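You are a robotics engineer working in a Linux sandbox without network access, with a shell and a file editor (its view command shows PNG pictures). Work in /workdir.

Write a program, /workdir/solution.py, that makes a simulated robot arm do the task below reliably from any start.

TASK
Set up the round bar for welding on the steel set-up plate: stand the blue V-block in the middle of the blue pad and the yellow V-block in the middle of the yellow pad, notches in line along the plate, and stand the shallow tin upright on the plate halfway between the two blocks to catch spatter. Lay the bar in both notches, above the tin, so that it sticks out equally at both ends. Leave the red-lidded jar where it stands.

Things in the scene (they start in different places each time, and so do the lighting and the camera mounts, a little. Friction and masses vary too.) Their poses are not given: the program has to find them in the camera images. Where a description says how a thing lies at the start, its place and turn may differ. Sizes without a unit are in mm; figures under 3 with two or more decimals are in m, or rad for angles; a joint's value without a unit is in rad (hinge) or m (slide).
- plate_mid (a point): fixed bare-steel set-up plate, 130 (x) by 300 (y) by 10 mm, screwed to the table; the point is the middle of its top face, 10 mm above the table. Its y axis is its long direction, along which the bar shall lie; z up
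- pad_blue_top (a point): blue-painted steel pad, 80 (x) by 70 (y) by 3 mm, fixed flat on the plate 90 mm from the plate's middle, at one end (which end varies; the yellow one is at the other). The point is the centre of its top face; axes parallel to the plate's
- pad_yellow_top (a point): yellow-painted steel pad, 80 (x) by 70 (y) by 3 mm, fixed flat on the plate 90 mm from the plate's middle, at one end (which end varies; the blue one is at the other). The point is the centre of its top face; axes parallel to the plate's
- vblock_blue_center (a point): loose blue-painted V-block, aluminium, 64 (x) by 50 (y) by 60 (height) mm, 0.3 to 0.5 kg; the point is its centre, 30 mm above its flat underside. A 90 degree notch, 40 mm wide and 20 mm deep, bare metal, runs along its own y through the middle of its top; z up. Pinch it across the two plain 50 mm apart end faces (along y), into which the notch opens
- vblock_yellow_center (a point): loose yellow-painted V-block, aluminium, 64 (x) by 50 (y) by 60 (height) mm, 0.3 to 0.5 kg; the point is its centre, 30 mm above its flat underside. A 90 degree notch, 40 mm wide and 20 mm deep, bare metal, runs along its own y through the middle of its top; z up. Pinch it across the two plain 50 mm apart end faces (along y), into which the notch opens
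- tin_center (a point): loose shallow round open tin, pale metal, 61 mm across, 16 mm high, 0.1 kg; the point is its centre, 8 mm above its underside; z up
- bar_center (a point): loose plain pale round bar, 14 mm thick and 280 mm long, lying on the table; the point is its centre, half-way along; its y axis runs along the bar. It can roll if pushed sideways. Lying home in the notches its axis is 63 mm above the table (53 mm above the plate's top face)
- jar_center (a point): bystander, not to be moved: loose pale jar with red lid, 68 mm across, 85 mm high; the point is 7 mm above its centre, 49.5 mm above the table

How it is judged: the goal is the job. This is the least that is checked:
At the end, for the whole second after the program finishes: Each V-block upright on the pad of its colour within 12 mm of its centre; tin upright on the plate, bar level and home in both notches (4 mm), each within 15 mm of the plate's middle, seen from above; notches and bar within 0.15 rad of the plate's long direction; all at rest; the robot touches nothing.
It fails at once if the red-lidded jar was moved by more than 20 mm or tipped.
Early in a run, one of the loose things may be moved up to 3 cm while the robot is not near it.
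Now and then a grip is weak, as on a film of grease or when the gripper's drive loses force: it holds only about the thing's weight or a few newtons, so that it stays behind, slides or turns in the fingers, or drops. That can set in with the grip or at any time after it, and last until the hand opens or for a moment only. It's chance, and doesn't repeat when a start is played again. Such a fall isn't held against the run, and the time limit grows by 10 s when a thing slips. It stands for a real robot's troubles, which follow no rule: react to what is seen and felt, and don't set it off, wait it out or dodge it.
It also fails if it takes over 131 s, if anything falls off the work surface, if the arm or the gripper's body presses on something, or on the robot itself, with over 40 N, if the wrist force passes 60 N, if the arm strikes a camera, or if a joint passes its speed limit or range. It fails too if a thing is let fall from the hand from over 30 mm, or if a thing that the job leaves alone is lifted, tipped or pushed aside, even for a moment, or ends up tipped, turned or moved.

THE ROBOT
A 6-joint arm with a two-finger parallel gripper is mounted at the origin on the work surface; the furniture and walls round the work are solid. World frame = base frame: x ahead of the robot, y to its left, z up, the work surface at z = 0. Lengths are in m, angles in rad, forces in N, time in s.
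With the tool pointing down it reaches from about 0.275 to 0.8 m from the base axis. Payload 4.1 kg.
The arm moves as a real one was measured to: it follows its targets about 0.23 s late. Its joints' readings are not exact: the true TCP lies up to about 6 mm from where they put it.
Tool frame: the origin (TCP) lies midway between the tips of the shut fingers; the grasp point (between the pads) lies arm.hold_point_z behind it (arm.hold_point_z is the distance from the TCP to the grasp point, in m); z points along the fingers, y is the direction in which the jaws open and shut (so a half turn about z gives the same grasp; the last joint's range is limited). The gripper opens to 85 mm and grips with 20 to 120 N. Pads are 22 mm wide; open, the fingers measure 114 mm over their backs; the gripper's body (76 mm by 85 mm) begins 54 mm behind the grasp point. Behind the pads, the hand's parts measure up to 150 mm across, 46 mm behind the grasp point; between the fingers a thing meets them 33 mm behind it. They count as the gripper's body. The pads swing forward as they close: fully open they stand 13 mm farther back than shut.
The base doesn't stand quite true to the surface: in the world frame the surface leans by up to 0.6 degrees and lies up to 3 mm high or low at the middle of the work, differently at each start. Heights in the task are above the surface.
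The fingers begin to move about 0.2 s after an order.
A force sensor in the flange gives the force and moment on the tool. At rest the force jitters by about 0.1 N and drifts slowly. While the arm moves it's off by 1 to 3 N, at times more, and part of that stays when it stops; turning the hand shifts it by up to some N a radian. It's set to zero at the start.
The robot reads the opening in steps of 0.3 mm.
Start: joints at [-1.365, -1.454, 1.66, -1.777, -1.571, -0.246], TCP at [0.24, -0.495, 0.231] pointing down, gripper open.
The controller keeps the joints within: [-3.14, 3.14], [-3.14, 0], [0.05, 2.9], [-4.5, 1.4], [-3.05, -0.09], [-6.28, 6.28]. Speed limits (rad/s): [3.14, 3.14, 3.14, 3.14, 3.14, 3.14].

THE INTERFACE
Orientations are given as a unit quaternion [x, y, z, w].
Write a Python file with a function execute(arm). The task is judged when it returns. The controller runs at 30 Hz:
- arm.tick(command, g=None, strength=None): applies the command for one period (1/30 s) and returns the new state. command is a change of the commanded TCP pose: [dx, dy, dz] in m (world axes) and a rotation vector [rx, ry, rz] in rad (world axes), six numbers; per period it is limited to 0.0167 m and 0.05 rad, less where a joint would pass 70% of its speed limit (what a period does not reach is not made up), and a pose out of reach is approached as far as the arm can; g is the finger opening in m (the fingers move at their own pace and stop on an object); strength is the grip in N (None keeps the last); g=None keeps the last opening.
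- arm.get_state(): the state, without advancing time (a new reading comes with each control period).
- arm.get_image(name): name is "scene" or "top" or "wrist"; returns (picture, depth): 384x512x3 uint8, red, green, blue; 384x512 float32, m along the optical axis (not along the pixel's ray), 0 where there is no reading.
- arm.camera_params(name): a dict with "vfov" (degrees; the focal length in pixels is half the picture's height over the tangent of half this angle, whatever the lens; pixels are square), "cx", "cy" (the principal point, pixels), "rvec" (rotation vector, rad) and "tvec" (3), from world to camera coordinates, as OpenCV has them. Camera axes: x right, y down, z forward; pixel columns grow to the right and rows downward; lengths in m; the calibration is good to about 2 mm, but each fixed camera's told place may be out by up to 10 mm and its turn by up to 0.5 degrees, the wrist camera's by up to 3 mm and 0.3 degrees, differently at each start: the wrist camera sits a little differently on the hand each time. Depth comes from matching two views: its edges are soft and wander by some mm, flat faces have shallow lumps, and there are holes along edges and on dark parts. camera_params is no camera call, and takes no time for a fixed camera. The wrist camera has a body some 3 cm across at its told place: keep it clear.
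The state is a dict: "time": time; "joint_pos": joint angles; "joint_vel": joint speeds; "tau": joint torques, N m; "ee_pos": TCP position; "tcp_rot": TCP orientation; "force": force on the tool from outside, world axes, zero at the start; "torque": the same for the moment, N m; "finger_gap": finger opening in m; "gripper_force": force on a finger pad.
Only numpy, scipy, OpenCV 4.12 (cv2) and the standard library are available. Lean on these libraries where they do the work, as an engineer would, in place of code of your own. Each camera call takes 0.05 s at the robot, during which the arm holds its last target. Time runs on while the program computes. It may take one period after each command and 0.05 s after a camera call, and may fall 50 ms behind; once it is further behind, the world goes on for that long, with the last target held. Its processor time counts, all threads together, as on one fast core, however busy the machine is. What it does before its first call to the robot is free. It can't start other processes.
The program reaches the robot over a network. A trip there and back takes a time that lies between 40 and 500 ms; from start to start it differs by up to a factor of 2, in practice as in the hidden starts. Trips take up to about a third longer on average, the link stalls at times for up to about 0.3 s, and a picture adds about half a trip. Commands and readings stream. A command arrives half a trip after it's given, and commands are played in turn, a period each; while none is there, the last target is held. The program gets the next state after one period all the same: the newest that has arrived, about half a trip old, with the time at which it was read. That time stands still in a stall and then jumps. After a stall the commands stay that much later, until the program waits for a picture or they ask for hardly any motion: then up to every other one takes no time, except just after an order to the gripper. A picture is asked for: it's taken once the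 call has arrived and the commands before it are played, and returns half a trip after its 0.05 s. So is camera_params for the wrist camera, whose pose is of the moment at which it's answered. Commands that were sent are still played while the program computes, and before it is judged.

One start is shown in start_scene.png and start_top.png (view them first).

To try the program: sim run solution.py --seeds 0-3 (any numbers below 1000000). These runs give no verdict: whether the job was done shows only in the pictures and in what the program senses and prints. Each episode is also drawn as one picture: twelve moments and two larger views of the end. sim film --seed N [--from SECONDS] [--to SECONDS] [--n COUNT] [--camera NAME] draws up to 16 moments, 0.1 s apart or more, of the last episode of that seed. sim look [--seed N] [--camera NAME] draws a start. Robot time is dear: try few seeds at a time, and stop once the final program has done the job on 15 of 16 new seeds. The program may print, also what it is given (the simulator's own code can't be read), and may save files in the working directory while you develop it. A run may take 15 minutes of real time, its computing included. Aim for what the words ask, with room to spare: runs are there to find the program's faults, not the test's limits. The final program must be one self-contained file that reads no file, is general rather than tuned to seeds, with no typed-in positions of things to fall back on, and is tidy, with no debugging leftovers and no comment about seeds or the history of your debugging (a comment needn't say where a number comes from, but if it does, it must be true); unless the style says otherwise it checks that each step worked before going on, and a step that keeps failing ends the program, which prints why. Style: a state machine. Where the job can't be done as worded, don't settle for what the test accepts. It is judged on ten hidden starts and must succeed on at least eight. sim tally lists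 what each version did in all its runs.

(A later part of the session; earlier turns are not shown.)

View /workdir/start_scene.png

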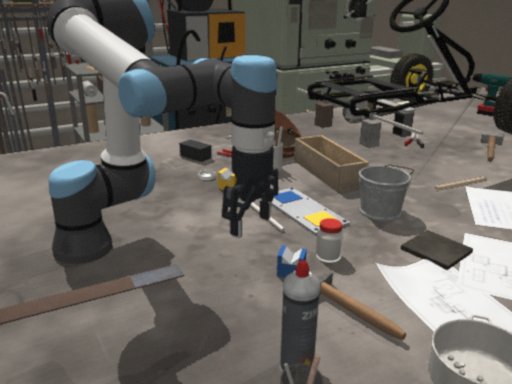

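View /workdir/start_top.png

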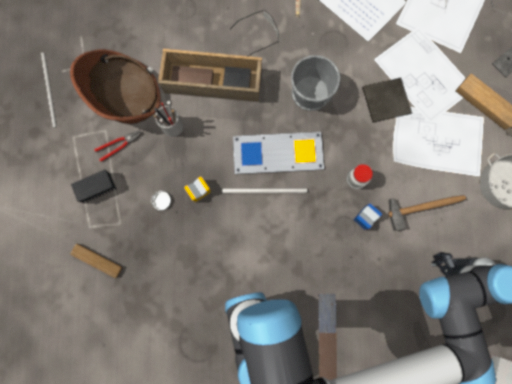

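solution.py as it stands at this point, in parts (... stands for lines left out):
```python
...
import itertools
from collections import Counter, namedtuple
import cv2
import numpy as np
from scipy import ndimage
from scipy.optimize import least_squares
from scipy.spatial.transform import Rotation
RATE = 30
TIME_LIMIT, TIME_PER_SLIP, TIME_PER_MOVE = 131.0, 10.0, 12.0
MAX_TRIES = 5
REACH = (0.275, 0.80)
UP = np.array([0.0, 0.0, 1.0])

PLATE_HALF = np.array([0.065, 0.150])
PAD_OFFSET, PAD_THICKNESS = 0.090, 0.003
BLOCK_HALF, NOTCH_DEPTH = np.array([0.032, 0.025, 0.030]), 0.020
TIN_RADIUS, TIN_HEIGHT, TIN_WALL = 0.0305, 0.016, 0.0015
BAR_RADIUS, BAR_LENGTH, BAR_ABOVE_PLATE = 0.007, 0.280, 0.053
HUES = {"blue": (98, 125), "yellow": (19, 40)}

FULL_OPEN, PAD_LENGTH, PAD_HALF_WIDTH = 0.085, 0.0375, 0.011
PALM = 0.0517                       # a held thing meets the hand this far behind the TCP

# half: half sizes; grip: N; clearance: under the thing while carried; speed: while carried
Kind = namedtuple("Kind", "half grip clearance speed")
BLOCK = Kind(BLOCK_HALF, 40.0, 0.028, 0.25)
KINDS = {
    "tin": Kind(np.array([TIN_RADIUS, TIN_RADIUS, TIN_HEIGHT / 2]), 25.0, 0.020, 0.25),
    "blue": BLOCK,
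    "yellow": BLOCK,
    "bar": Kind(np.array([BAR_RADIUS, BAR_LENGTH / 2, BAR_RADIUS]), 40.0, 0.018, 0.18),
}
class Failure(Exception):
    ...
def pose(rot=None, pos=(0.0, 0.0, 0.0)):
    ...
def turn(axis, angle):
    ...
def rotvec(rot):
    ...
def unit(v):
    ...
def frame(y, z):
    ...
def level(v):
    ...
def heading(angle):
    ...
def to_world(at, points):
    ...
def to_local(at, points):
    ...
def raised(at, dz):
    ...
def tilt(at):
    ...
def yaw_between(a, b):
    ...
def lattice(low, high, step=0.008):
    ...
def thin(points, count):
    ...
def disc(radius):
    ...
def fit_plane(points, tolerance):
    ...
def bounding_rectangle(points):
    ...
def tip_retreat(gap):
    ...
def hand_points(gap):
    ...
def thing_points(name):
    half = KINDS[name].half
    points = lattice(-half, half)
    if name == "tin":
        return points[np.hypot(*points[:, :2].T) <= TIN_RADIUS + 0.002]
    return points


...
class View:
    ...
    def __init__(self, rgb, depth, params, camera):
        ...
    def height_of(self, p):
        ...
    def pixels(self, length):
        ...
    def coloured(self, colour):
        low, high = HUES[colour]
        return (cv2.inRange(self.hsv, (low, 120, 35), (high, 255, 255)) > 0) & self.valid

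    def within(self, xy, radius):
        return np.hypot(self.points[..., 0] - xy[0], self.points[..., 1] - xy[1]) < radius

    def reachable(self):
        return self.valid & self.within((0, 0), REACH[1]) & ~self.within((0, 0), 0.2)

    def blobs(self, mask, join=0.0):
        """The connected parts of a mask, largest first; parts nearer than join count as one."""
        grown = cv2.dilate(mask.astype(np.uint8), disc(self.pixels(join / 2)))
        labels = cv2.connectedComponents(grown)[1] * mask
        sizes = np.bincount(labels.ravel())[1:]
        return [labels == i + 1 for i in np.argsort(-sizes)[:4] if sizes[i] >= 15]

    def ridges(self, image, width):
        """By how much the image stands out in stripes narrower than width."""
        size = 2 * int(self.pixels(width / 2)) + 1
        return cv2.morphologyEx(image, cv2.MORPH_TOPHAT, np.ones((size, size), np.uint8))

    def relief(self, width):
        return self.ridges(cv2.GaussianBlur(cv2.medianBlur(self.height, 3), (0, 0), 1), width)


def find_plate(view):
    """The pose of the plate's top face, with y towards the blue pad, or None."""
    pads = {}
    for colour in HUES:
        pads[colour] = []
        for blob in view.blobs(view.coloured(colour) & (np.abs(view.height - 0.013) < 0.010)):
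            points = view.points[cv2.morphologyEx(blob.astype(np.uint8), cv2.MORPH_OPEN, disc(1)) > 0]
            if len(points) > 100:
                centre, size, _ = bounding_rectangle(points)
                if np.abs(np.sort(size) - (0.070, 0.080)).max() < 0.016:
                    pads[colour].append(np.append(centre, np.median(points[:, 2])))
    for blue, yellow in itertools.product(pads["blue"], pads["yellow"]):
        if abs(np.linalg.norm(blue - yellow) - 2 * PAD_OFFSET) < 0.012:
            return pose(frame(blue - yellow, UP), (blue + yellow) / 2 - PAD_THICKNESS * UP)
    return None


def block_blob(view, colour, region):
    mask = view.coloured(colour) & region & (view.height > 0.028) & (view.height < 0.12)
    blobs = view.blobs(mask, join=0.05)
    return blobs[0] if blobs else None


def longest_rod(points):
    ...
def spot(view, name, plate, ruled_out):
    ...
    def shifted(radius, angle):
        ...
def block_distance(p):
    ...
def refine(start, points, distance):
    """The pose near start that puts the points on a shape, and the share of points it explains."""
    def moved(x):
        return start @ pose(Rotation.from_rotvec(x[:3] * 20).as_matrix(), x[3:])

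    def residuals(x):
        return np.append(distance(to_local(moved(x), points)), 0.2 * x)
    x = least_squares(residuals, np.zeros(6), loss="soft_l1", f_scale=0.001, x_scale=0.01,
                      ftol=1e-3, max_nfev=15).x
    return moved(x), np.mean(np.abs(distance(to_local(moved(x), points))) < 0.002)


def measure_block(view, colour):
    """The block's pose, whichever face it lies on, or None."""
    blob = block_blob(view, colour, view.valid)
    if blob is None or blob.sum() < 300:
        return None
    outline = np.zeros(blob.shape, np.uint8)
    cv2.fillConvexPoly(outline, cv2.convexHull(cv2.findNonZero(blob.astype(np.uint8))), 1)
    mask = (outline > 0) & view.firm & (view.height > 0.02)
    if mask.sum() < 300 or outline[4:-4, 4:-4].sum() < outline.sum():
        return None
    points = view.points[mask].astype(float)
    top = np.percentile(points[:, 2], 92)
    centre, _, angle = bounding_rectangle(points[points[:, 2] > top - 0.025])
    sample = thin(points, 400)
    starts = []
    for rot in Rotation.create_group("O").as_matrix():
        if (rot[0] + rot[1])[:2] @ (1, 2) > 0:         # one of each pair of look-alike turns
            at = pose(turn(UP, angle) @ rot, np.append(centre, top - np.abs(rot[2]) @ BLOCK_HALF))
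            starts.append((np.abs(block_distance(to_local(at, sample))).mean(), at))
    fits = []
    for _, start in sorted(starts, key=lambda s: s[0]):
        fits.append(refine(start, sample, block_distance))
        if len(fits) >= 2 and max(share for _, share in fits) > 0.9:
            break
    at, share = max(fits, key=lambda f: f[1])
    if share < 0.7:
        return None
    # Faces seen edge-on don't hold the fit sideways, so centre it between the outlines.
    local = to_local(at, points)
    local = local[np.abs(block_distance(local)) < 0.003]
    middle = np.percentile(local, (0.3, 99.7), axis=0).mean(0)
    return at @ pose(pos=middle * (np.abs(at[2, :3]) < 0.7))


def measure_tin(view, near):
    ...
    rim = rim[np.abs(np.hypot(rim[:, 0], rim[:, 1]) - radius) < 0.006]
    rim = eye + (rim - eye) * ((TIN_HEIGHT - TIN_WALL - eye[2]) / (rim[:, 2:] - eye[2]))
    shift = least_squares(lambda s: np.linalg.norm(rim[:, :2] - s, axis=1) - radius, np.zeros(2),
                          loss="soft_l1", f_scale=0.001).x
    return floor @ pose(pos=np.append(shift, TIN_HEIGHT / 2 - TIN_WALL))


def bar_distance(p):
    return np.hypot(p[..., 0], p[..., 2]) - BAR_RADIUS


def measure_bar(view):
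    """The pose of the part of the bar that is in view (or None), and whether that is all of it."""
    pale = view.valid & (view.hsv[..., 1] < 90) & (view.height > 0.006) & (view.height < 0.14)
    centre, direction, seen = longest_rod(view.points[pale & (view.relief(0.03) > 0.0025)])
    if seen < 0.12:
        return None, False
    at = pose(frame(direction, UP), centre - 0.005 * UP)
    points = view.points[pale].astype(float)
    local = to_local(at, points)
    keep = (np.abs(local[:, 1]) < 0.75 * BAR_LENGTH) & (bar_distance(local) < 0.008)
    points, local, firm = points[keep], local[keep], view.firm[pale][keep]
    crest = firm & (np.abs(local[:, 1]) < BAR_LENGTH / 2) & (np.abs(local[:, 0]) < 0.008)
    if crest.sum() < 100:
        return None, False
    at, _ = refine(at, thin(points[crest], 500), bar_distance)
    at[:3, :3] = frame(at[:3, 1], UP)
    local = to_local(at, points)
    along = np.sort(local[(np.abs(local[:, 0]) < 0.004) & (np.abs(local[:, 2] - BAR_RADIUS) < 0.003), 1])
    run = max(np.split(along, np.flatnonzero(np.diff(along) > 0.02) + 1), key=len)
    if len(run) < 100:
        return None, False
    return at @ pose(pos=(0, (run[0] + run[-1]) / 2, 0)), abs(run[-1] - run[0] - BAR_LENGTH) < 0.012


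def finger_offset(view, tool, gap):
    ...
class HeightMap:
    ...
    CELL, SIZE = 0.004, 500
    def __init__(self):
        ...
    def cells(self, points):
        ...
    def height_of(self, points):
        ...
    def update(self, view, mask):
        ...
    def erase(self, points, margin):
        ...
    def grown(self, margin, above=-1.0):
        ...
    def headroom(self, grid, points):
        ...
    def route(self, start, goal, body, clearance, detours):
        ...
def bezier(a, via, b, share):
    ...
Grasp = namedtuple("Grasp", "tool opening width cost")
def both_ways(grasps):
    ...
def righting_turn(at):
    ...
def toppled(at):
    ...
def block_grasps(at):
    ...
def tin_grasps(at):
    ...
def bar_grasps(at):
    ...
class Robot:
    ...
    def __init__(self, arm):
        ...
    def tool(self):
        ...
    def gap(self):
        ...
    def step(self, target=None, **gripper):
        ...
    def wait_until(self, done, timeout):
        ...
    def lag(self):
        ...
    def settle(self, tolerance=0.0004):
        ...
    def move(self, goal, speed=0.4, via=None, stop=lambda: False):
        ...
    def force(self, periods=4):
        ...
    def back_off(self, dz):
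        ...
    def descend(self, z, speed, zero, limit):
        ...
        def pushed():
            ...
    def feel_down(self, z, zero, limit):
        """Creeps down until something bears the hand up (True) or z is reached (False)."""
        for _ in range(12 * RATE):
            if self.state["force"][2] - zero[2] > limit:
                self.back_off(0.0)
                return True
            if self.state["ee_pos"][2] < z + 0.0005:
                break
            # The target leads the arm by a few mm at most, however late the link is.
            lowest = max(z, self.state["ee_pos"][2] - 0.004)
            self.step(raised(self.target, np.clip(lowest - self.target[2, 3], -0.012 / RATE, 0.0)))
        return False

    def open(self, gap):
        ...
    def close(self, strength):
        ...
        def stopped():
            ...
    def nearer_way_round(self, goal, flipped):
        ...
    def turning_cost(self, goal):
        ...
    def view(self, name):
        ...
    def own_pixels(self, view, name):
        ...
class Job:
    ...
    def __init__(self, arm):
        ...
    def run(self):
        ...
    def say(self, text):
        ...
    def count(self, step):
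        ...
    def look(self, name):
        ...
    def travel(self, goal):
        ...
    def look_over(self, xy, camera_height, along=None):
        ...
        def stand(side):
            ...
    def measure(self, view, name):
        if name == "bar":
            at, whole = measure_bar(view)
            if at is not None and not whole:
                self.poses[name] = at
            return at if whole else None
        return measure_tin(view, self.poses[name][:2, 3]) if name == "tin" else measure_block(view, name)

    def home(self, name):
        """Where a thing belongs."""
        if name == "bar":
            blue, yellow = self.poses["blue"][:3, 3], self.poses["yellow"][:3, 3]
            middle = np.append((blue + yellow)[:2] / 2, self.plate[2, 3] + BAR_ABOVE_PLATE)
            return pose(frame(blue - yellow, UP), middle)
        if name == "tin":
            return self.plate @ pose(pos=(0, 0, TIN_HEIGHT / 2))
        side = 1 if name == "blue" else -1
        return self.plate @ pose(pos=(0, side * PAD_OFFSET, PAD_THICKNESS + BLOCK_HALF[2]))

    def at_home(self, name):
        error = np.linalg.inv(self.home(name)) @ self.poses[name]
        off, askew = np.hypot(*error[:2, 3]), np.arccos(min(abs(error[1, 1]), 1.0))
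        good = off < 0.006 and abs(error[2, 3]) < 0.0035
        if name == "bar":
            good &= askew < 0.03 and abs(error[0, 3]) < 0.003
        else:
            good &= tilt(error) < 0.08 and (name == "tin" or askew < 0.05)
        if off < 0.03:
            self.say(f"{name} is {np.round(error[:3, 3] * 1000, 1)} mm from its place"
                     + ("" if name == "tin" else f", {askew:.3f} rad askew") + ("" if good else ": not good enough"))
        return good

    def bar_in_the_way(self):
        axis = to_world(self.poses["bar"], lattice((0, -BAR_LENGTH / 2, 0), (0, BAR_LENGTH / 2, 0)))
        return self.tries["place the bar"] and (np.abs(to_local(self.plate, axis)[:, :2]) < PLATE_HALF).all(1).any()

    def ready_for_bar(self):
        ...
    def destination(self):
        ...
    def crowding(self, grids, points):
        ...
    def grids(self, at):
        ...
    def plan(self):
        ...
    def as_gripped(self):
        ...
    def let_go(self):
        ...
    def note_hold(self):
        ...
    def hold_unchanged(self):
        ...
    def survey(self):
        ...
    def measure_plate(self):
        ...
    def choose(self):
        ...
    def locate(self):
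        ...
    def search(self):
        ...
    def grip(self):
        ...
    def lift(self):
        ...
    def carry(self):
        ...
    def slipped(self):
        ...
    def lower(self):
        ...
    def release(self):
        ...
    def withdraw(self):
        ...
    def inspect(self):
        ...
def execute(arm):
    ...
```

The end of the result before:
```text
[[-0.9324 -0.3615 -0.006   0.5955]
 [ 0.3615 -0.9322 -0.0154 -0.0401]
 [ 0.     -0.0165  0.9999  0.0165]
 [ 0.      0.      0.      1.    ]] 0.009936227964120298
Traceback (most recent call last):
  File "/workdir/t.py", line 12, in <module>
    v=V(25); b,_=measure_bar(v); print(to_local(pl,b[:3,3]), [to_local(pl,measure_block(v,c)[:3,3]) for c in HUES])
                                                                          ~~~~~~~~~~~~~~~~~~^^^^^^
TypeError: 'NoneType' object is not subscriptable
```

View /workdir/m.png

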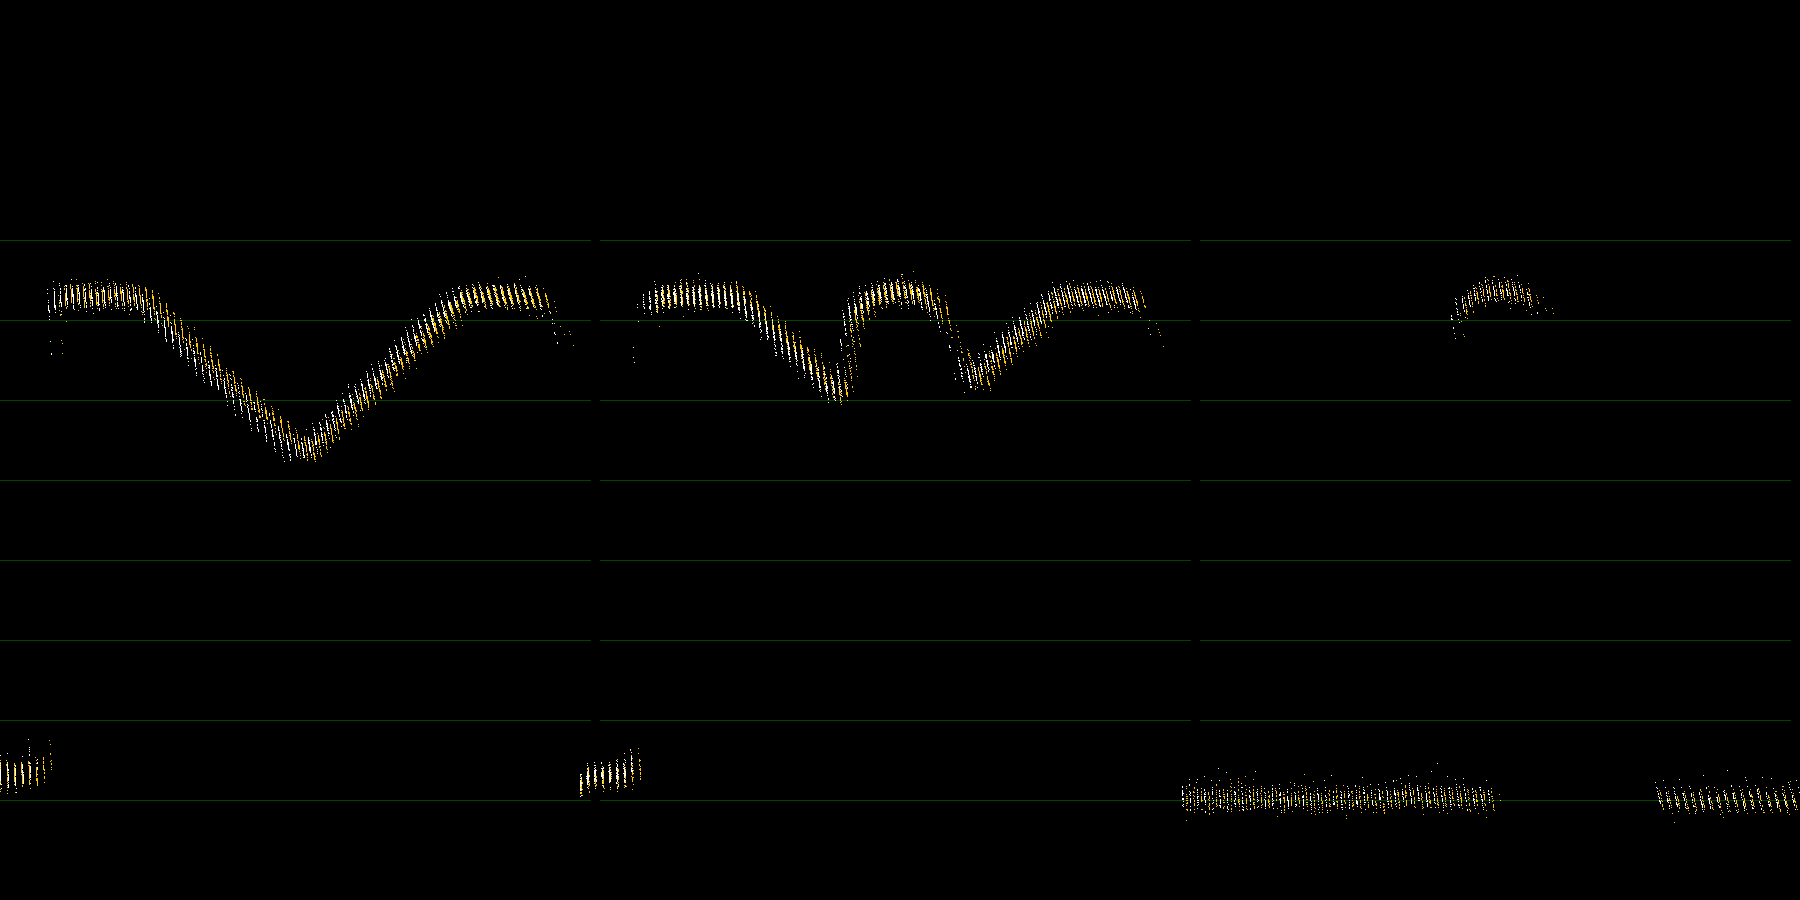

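```bash
cd /workdir; sim film --seed 0 --from 72.8 --to 74.6 --n 6 --camera wrist; cat > t.py <<'E'
import pickle,sys
from solution import *
log,pics=pickle.load(open('data/r538544.pkl','rb'))
def V(i): n,st,name,im,d,p,cam,s=pics[i]; return View(im,d,p,cam)
pl=find_plate(V(1))
o=np.zeros((900,1800,3),'u1')
for k,(i,sel) in enumerate([(26,(.07,.11)),(26,(.06,.068)),(26,(.03,.055))]):
    v=V(i); L=to_local(pl,v.points[v.firm]); Q=L[(L[:,1]>sel[0])&(L[:,1]<sel[1])&(abs(L[:,0])<.03)]
    for z in range(0,80,10): cv2.line(o,(k*600,800-z*10),(k*600+590,800-z*10),(0,70,0))
    for q in Q*10000: cv2.circle(o,(int(300+600*k+q[0]),int(800-q[2])),0,(255,255,255))
cv2.imwrite('m.png',np.vstack([o,cv2.resize(pics[26][3][:200,100:400,::-1],(1800,1200))[:900]]))
E
python3 t.py
```

View /workdir/m.png

```text
picture: /workdir/pics/part_0_0.png
```

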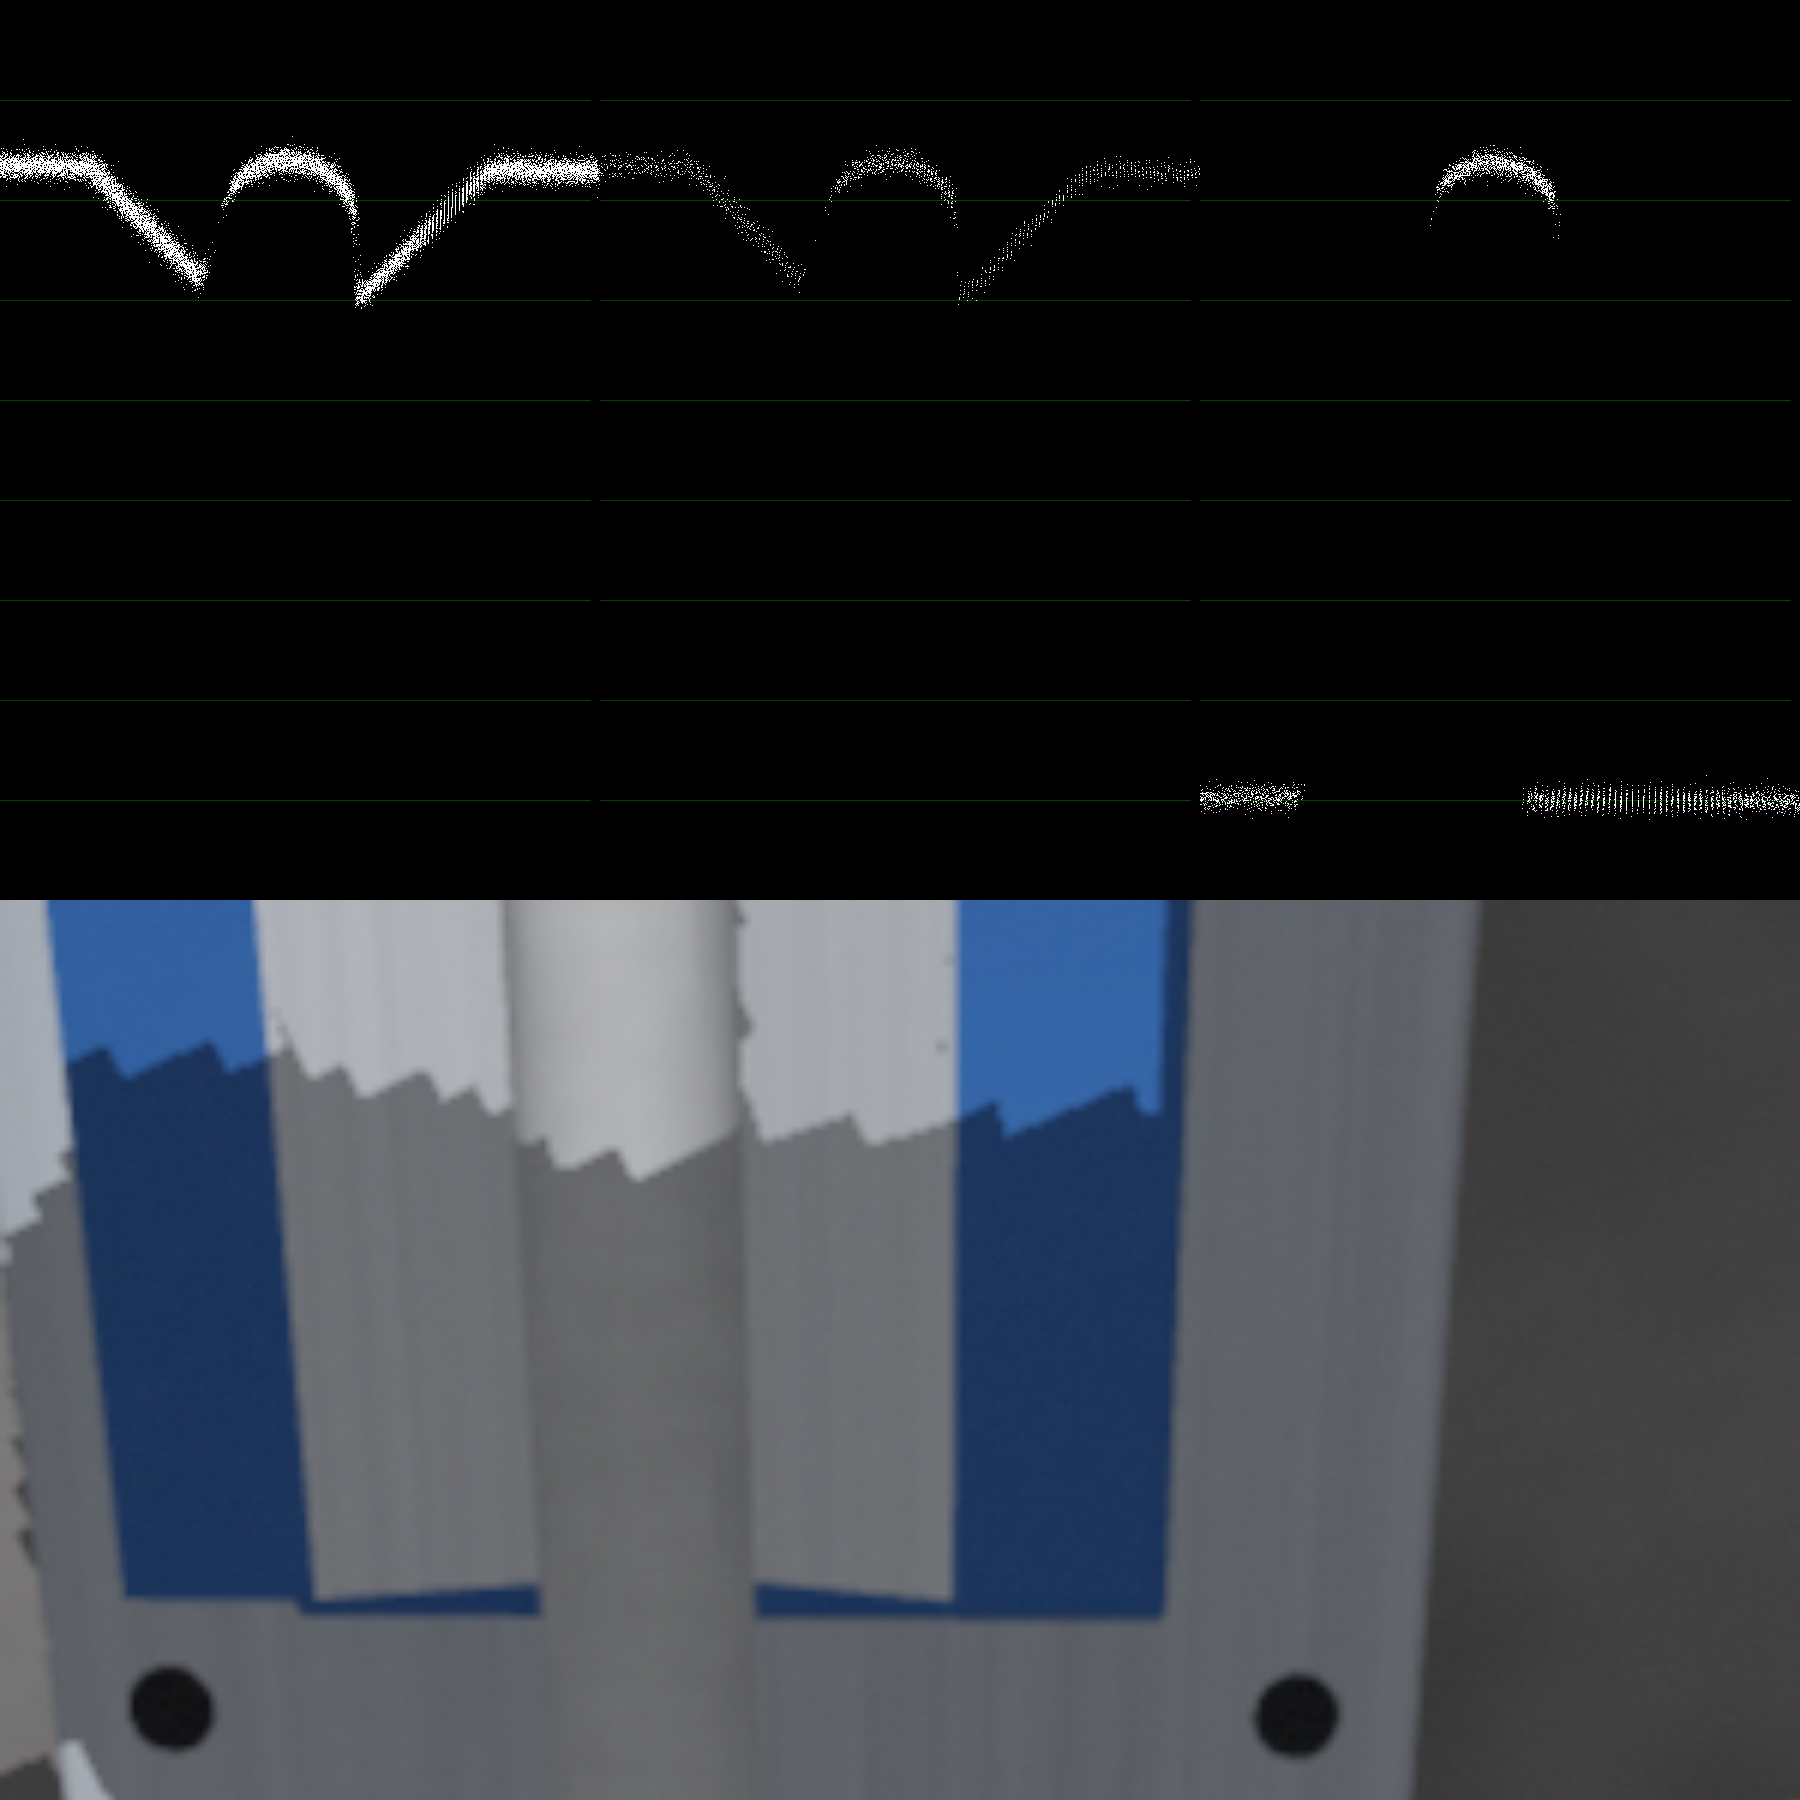

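```bash
cd /workdir; sed -i 's/self.state\["ee_pos"\]\[2\] - 0.004)/self.state["ee_pos"][2] - 0.003)/; s#-0.012 / RATE#-0.010 / RATE#' solution.py; cat > hook.py <<'E'

def hook(j):
    j.placed.add('tin'); j.inspect0=j.inspect
    def inspect():
        j.placed.discard('tin'); j.inspect0(); j.placed.add('tin')
        if 'bar' in j.placed: return None
        return j.choose
    j.inspect=inspect
    low=j.lower
    def lower():
        if j.name!='bar' or not j.sure_grip: return low()
        rb=j.robot; H=j.home('bar'); base=j.drop_off.copy(); j.tries['place the bar']=9
        for off,roll in [(0,0),(2,0),(4,0),(6,0),(-2,0),(-4,0),(0,.26),(0,.52),(0,.785)]:
            T=H@pose(turn((0,1,0),roll),(off/1000,0,0))@np.linalg.inv(H)@base
            rb.move(raised(T,.007+abs(off)/1000)); rb.settle(.001); z=rb.force(3)
            hit=rb.feel_down(T[2,3]-.005,z,3.0)
            print('probe',off,roll,hit,round((rb.state['ee_pos'][2]-T[2,3])*1000,1),(rb.force(3)-z).round(1),round(rb.gap,4))
            if roll<.7: rb.move(raised(rb.target,.006))
        j.poses['bar']=H
        return j.release
    j.lower=lower
E
cat solution.py tail.py hook.py > dev.py; sim run dev.py --seeds 1
```

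```text
seed 1: ran (55.73 s, 0.87 s of it while the program computed)
  peaks (forces smoothed over 0.04 s; joint_speed as a share of its limit): {'wrist_N': 16.91, 'joint_speed': 0.41}
  printed:
        blue at [0.452 0.179 0.033] cost 0.0 open 0.078 lean 0.0 gap 0.0494 gf 44.3 dz 0.0
        carry z 0.043
        lowered dz 1.2
    [  19.3 s] blue is [ 0.9 -1.5  0.8] mm from its place, 0.010 rad askew
        yellow at [ 0.458 -0.228  0.034] cost 0.0 open 0.078 lean 0.0 gap 0.0494 gf 45.8 dz 0.0
        carry z 0.044
        lowered dz 0.5
    [  35.1 s] yellow is [ 0.1 -1.5 -0.4] mm from its place, 0.003 rad askew
    [  36.8 s] blue is [-26.3  -2.9  -2.1] mm from its place, 0.021 rad askew: not good enough
    [  36.8 s] yellow is [ 1.6 -0.5  0.1] mm from its place, 0.007 rad askew
    [  38.6 s] blue is [ 0.  -1.1  0.6] mm from its place, 0.014 rad askew
    [  40.5 s] blue is [-25.8  -2.7  -2.1] mm from its place, 0.008 rad askew: not good enough
    [  40.5 s] yellow is [ 0.8 -0.2  0.2] mm from its place, 0.002 rad askew
    [  42.2 s] blue is [ 0.5 -0.7  0.6] mm from its place, 0.005 rad askew
    [  43.9 s] blue is [-25.8  -2.7  -2.1] mm from its place, 0.026 rad askew: not good enough
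    [  43.9 s] yellow is [ 1.1 -0.3  0.2] mm from its place, 0.009 rad askew
    [  45.6 s] blue is [ 0.4 -0.8  0.5] mm from its place, 0.009 rad askew
    [  47.3 s] blue is [-25.5  -2.6  -2.1] mm from its place, 0.060 rad askew: not good enough
    [  47.3 s] yellow is [ 0.8 -0.5  0. ] mm from its place, 0.003 rad askew
    [  49.0 s] blue is [ 0.  -0.8  0.6] mm from its place, 0.003 rad askew
    [  50.6 s] blue is [-25.9  -3.   -2.1] mm from its place, 0.003 rad askew: not good enough
    [  50.6 s] yellow is [ 1.  -0.6  0.2] mm from its place, 0.009 rad askew
    [  52.4 s] blue is [ 0.1 -1.   0.6] mm from its place, 0.021 rad askew
    [  54.2 s] blue is [-25.3  -2.4  -2.1] mm from its place, 0.015 rad askew: not good enough
    [  54.2 s] FAIL inspect: 5 tries to confirm the blue have failed
    survey@0.0 measure_plate@0.3 choose@4.3 locate@4.3 grip@6.3 lift@11.2 carry@12.0 lower@14.7 release@16.7 withdraw@17.2 locate@17.8 choose@19.3 locate@19.3 grip@21.7 lift@26.3 carry@27.1 lower@30.4 release@32.6 withdraw@33.0 locate@33.6 inspect@35.1 choose@36.8 locate@36.8 inspect@38.6 choose@40.5 locate@40.5 inspect@42.2 choose@43.9 locate@43.9 inspect@45.6 choose@47.3 locate@47.3 inspect@49.0 choose@50.6 locate@50.6 inspect@52.4
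    data/r501055.pkl
seed 1 drawn, picture: /workdir/pics/film_3_1.png
1 run
```

```bash
cd /workdir; cat > t.py <<'E'
import pickle,sys
from solution import *
log,pics=pickle.load(open('data/r501055.pkl','rb'))
def V(i): n,st,name,im,d,p,cam,s=pics[i]; return View(im,d,p,cam)
i=[k for k,p in enumerate(pics) if p[1]=='inspect'][0]
v=V(i); im=pics[i][3][...,::-1].copy(); b=block_blob(v,'blue',v.valid); o=im.copy(); o[b]=(0,0,255); f=im.copy(); f[~v.firm]=(0,255,0)
cv2.imwrite('m.png',cv2.resize(np.hstack([im,o,f])[:250],None,fx=1.3,fy=1.3)); print(v.hsv[100:200:8,128:400:30,1])
E
python3 t.py
```

View /workdir/m.png

```text
[[  8 183 177   6   8  11  10  89  83  11]
 [188 182 160   6   8   9  14 143 143  19]
 [188 184 162   6   9  11  17 140 145   9]
 [  7   7 163   6   9   9  11   7   9  10]
 [  7   3 165   8   9   9  11   5   9   9]
 [  8   6 171   6   9   9  12   8   8   9]
 [  6   5 174   8   9  11  14   5   6  11]
 [  5   5 177   8   8  11  14   5   6  11]
 [  4   5 178   8   9  11  14   8   8   9]
 [206 196  54   9  10   8  11 141 142   9]
 [203 202  10  10   9   8   9  10  11  10]
 [ 18  10  10   8   9   9  10  10  11   7]
 [ 19  19  19  19  20  18  13  14  13  14]]
```

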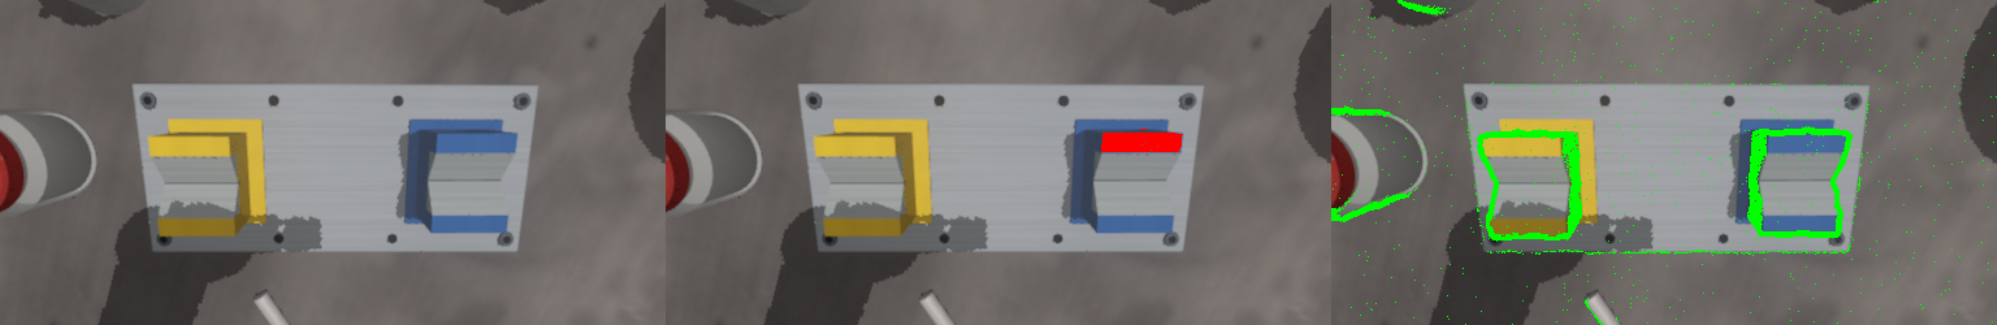

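```bash
cd /workdir; cat > ed.py <<'E'
s=open('solution.py').read()
def rep(a,b):
    global s
    assert s.count(a)==1,(a,s.count(a)); s=s.replace(a,b)
def save(): open('solution.py','w').write(s)
E
python3 - <<'E'
from ed import *
rep('HUES = {"blue": (98, 125), "yellow": (19, 40)}','PAINT = {"blue": ((98, 80, 30), (125, 255, 255)), "yellow": ((19, 120, 40), (40, 255, 255))}    # HSV')
rep('''        low, high = HUES[colour]
        return (cv2.inRange(self.hsv, (low, 120, 35), (high, 255, 255)) > 0) & self.valid''','''        return (cv2.inRange(self.hsv, *PAINT[colour]) > 0) & self.valid''')
rep('''    def blobs(self, mask, join=0.0):
        """The connected parts of a mask, largest first; parts nearer than join count as one."""
        grown = cv2.dilate(mask.astype(np.uint8), disc(self.pixels(join / 2)))
        labels = cv2.connectedComponents(grown)[1] * mask
        sizes = np.bincount(labels.ravel())[1:]
        return [labels == i + 1 for i in np.argsort(-sizes)[:4] if sizes[i] >= 15]

''','')
rep('''def find_plate(view):''','''def blobs(mask):
    """The largest connected parts of a mask, largest first."""
    labels = cv2.connectedComponents(mask.astype(np.uint8))[1]
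    sizes = np.bincount(labels.ravel())[1:]
    return [labels == i + 1 for i in np.argsort(-sizes)[:4] if sizes[i] >= 15]


def find_plate(view):''')
rep("view.blobs(view.coloured","blobs(view.coloured")
rep('''    mask = view.coloured(colour) & region & (view.height > 0.028) & (view.height < 0.12)
    blobs = view.blobs(mask, join=0.05)
    return blobs[0] if blobs else None''','''    """The pixels of the block's paint, which the bare notch may split in two, or None."""
    parts = blobs(view.coloured(colour) & region & (view.height > 0.028) & (view.height < 0.12))
    centres = [np.median(view.points[part], axis=0) for part in parts]
    near = [part for part, centre in zip(parts, centres) if np.linalg.norm(centre - centres[0]) < 0.07]
    return np.any(near, axis=0) if near else None''')
rep('''    x = least_squares(residuals, np.zeros(6), loss="soft_l1", f_scale=0.001, x_scale=0.01,
                      ftol=1e-3, max_nfev=15).x''','''    x = least_squares(residuals, np.zeros(6), loss="cauchy", f_scale=0.0015, x_scale=0.01,
                      ftol=1e-4, max_nfev=25).x''')
rep("sample = thin(points, 400)","sample = thin(points, 900)")
rep("if len(fits) >= 2 and max(share for _, share in fits) > 0.9:","if len(fits) >= (2 if max(share for _, share in fits) > 0.9 else 5):")
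rep("    if share < 0.7:","    if share < 0.55:")
rep('''    middle = np.percentile(local, (0.3, 99.7), axis=0).mean(0)
    return at @ pose(pos=middle * (np.abs(at[2, :3]) < 0.7))''','''    low, high = np.percentile(local, (0.3, 99.7), axis=0)
    sideways = np.abs(at[2, :3]) < 0.7
    if (high - low < 2 * BLOCK_HALF - 0.014)[sideways].any():
        return None
    return at @ pose(pos=(low + high) / 2 * sideways)''')
import ed; ed.s=ed.s.replace('HUES','PAINT'); save()
E
cat > t.py <<'E'
import pickle,sys,time
from solution import *
for f in sys.argv[1:]:
  log,pics=pickle.load(open(f,'rb'))
  def V(i): n,st,name,im,d,p,cam,s=pics[i]; return View(im,d,p,cam)
  pl=find_plate(V(1))
  for i,p in enumerate(pics):
    if p[1] in('locate','inspect'):
        v=V(i); o=f'{i} {p[1]} {p[2]} '; t=time.process_time()
        for c in PAINT:
            a=measure_block(v,c)
            if a is not None: e=np.linalg.inv(pl)@a; o+=f' | {c} {(e[:3,3]*1000).round(1)} yaw {np.arctan(e[0,1]/e[1,1]):.3f} tilt {tilt(e):.3f}'
        print(o,round(time.process_time()-t,2))
E
python3 t.py data/r501055.pkl data/r538544.pkl
```

```text
3 locate blue  | blue [ 175.5 -170.5   19.9] yaw -0.779 tilt 0.006 0.03
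7 locate blue  | blue [ 0.3 90.4 33.8] yaw -0.006 tilt 0.006 0.03
8 locate yellow  | yellow [320.1 210.6  23.1] yaw -0.091 tilt 0.004 0.02
12 locate yellow  | yellow [ -0.4 -89.8  32.6] yaw -0.000 tilt 0.002 0.03
13 inspect yellow  | blue [-1.2 89.3 33.2] yaw -0.002 tilt 0.008 | yellow [  1.  -88.5  33.2] yaw 0.000 tilt 0.004 0.05
14 locate blue  | blue [-0.6 90.8 33.6] yaw -0.014 tilt 0.003 0.03
15 inspect blue  | blue [-1.5 88.8 33.2] yaw -0.009 tilt 0.003 | yellow [  0.3 -88.4  33.2] yaw 0.003 tilt 0.001 0.05
16 locate blue  | blue [-0.2 91.2 33.7] yaw -0.005 tilt 0.006 0.03
17 inspect blue  | blue [-1.2 88.9 33.1] yaw -0.008 tilt 0.007 | yellow [  0.6 -88.5  33.2] yaw 0.008 tilt 0.008 0.06
18 locate blue  | blue [-0.3 91.1 33.6] yaw -0.016 tilt 0.006 0.02
19 inspect blue  | blue [-1.  89.  33.1] yaw -0.008 tilt 0.006 | yellow [  0.3 -88.6  33.1] yaw 0.004 tilt 0.002 0.04
20 locate blue  | blue [-0.6 91.1 33.6] yaw -0.004 tilt 0.005 0.03
21 inspect blue  | blue [-1.1 89.  33.1] yaw -0.003 tilt 0.003 | yellow [  0.5 -88.6  33.2] yaw 0.008 tilt 0.002 0.04
22 locate blue  | blue [-0.5 90.8 33.7] yaw -0.012 tilt 0.003 0.03
23 inspect blue  | blue [-1.4 88.9 33.1] yaw -0.006 tilt 0.002 | yellow [  0.5 -88.3  33.2] yaw 0.007 tilt 0.005 0.05
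3 locate tin  | yellow [ 177.9 -311.8   15.9] yaw 0.753 tilt 0.003 0.02
5 locate tin  0.01
9 locate tin  0.0
10 locate blue  | blue [ 14.9 323.8  23.4] yaw -1.387 tilt 0.020 0.02
14 locate blue  | blue [ 0.1 89.4 33.9] yaw -0.000 tilt 0.021 0.03
15 locate yellow  | yellow [ 179.8 -308.7   16.9] yaw 0.764 tilt 0.006 0.03
19 locate yellow  | yellow [ -0.  -92.8  32. ] yaw -0.005 tilt 0.006 0.03
20 inspect yellow  | blue [-0.6 85.4 32.9] yaw -0.001 tilt 0.006 | yellow [  0.6 -91.8  33. ] yaw -0.004 tilt 0.002 0.04
21 locate bar  0.01
25 locate bar  | blue [-1.5 85.2 32.4] yaw -0.000 tilt 3.139 | yellow [  0.2 -88.7  30.4] yaw 0.006 tilt 1.566 0.11
29 locate bar  | blue [-3.5 81.8 37.5] yaw 0.286 tilt 1.570 | yellow [ -0.5 -89.2  30.5] yaw 0.002 tilt 1.579 0.12
33 locate bar  | blue [-0.8 87.  33.7] yaw 0.023 tilt 3.122 | yellow [ -0.1 -89.2  32.2] yaw -0.000 tilt 0.015 0.1
37 locate bar  | blue [-1.8 87.7 34.3] yaw -0.008 tilt 0.005 | yellow [  0.5 -87.2  29.6] yaw -0.001 tilt 1.572 0.12
41 locate bar  | blue [-0.9 82.8 30.4] yaw -0.003 tilt 1.568 | yellow [ -0.1 -88.3  30.5] yaw -0.021 tilt 1.578 0.1
```

```bash
cd /workdir; python3 - <<'E'
from ed import *
rep('''def measure_block(view, colour):
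    """The block's pose, whichever face it lies on, or None."""''','''def bar_distance(p):
    return np.hypot(p[..., 0], p[..., 2]) - BAR_RADIUS


def measure_block(view, colour, bar):
    """The block's pose, whichever face it lies on, or None. Points on the bar are left out."""''')
rep('''def bar_distance(p):
    return np.hypot(p[..., 0], p[..., 2]) - BAR_RADIUS


def measure_bar''','def measure_bar')
rep('''    if mask.sum() < 300 or outline[4:-4, 4:-4].sum() < outline.sum():
        return None
    points = view.points[mask].astype(float)
''','''    points = view.points[mask].astype(float)
    points = points[bar_distance(to_local(bar, points)) > 0.004]
    if len(points) < 300 or outline[4:-4, 4:-4].sum() < outline.sum():
        return None
''')
rep("    if share < 0.55:","    if share < 0.7:")
rep('''        return measure_tin(view, self.poses[name][:2, 3]) if name == "tin" else measure_block(view, name)''','''        if name == "tin":
            return measure_tin(view, self.poses[name][:2, 3])
        return measure_block(view, name, self.poses["bar"])''')
rep("good = off < 0.006 and","good = off < 0.007 and")
save()
E
sed -i 's/a=measure_block(v,c)/b=measure_bar(v)[0]; a=measure_block(v,c,np.eye(4) if b is None else b)/' t.py; python3 t.py data/r538544.pkl | tail -5;  cat solution.py tail.py hook.py > dev.py; sim run dev.py --seeds 1
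```

```text
25 locate bar  | blue [-1.4 85.9 32.9] yaw 0.005 tilt 0.001 | yellow [  0.3 -92.1  32.9] yaw 0.004 tilt 0.006 0.07
29 locate bar  | blue [-1.7 85.3 32.9] yaw 0.006 tilt 0.006 | yellow [ -0.3 -92.   33. ] yaw 0.006 tilt 0.003 0.08
33 locate bar  | blue [-0.8 87.8 34.1] yaw -0.008 tilt 0.007 | yellow [ -0.  -89.3  32.1] yaw 0.002 tilt 0.008 0.08
37 locate bar  | blue [-1.8 87.8 34.1] yaw -0.007 tilt 0.010 | yellow [  0.4 -89.5  32. ] yaw -0.012 tilt 0.011 0.07
41 locate bar  | blue [-0.6 85.1 32.9] yaw -0.003 tilt 0.000 | yellow [  0.5 -91.9  32.9] yaw -0.010 tilt 0.004 0.08
seed 1: ran (78.88 s, 0.31 s of it while the program computed)
  peaks (forces smoothed over 0.04 s; joint_speed as a share of its limit): {'wrist_N': 15.16, 'joint_speed': 0.44}
  printed:
        blue at [0.452 0.179 0.033] cost 0.0 open 0.078 lean 0.0 gap 0.0494 gf 44.2 dz 0.0
        carry z 0.043
        lowered dz 1.2
    [  19.1 s] blue is [ 0.3 -1.1  0.8] mm from its place, 0.005 rad askew
        yellow at [ 0.458 -0.228  0.033] cost 0.0 open 0.078 lean 0.0 gap 0.0494 gf 45.5 dz 0.0
        carry z 0.051
    [  27.2 s] yellow has slipped out of the fingers
        yellow at [ 0.456 -0.227  0.034] cost 0.0 open 0.078 lean 0.0 gap 0.0494 gf 45.5 dz 0.0
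        carry z 0.044
        lowered dz 0.5
    [  42.8 s] yellow is [ 0.8 -1.4 -0.4] mm from its place, 0.006 rad askew
    [  44.4 s] blue is [-0.8 -2.6  0.2] mm from its place, 0.002 rad askew
    [  44.4 s] yellow is [ 0.9 -0.3  0.2] mm from its place, 0.001 rad askew
        bar at [ 0.472 -0.004  0.01 ] cost 0.0 open 0.04 lean 0.01 gap 0.0127 gf 42.8 dz 0.0
        carry z 0.094
    probe 0 0 True 4.5 [-2.8 -0.   8.9] 0.0127
    probe 2 0 True 5.9 [2.  0.8 2.7] 0.0127
    probe 4 0 True 6.3 [1.9 0.7 3.6] 0.0127
    probe 6 0 True 6.6 [2.2 1.1 3.5] 0.0127
    probe -2 0 True 4.1 [-1.7  0.4 10.8] 0.0127
    probe -4 0 True 5.3 [-2.1 -1.   3.9] 0.0127
    probe 0 0.26 True 3.8 [-5.6  0.1 11.7] 0.0127
    probe 0 0.52 True 2.4 [-3.5  0.1 12.4] 0.0127
    probe 0 0.785 True 0.3 [-3.9 -0.3 10.8] 0.0127
        lowered dz 1.3
    [  77.4 s] bar is [-1.5  1.3  3.9] mm from its place, 0.006 rad askew: not good enough
    [  77.4 s] FAIL grip: 5 tries to place the bar have failed
    survey@0.0 measure_plate@0.3 choose@4.2 locate@4.2 grip@6.2 lift@11.0 carry@11.9 lower@14.5 release@16.6 withdraw@17.0 locate@17.6 choose@19.1 locate@19.1 grip@21.4 lift@26.0 slipped@26.9 withdraw@27.2 locate@27.8 grip@29.2 lift@33.6 carry@34.5 lower@37.8 release@40.1 withdraw@40.6 locate@41.2 inspect@42.8 choose@44.4 locate@44.4 grip@46.7 lift@51.6 carry@53.0 lower@55.7 release@73.5 withdraw@73.9 locate@74.5 grip@77.4
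    data/r501055.pkl
seed 1 drawn, picture: /workdir/pics/film_4_1.png
1 run
```

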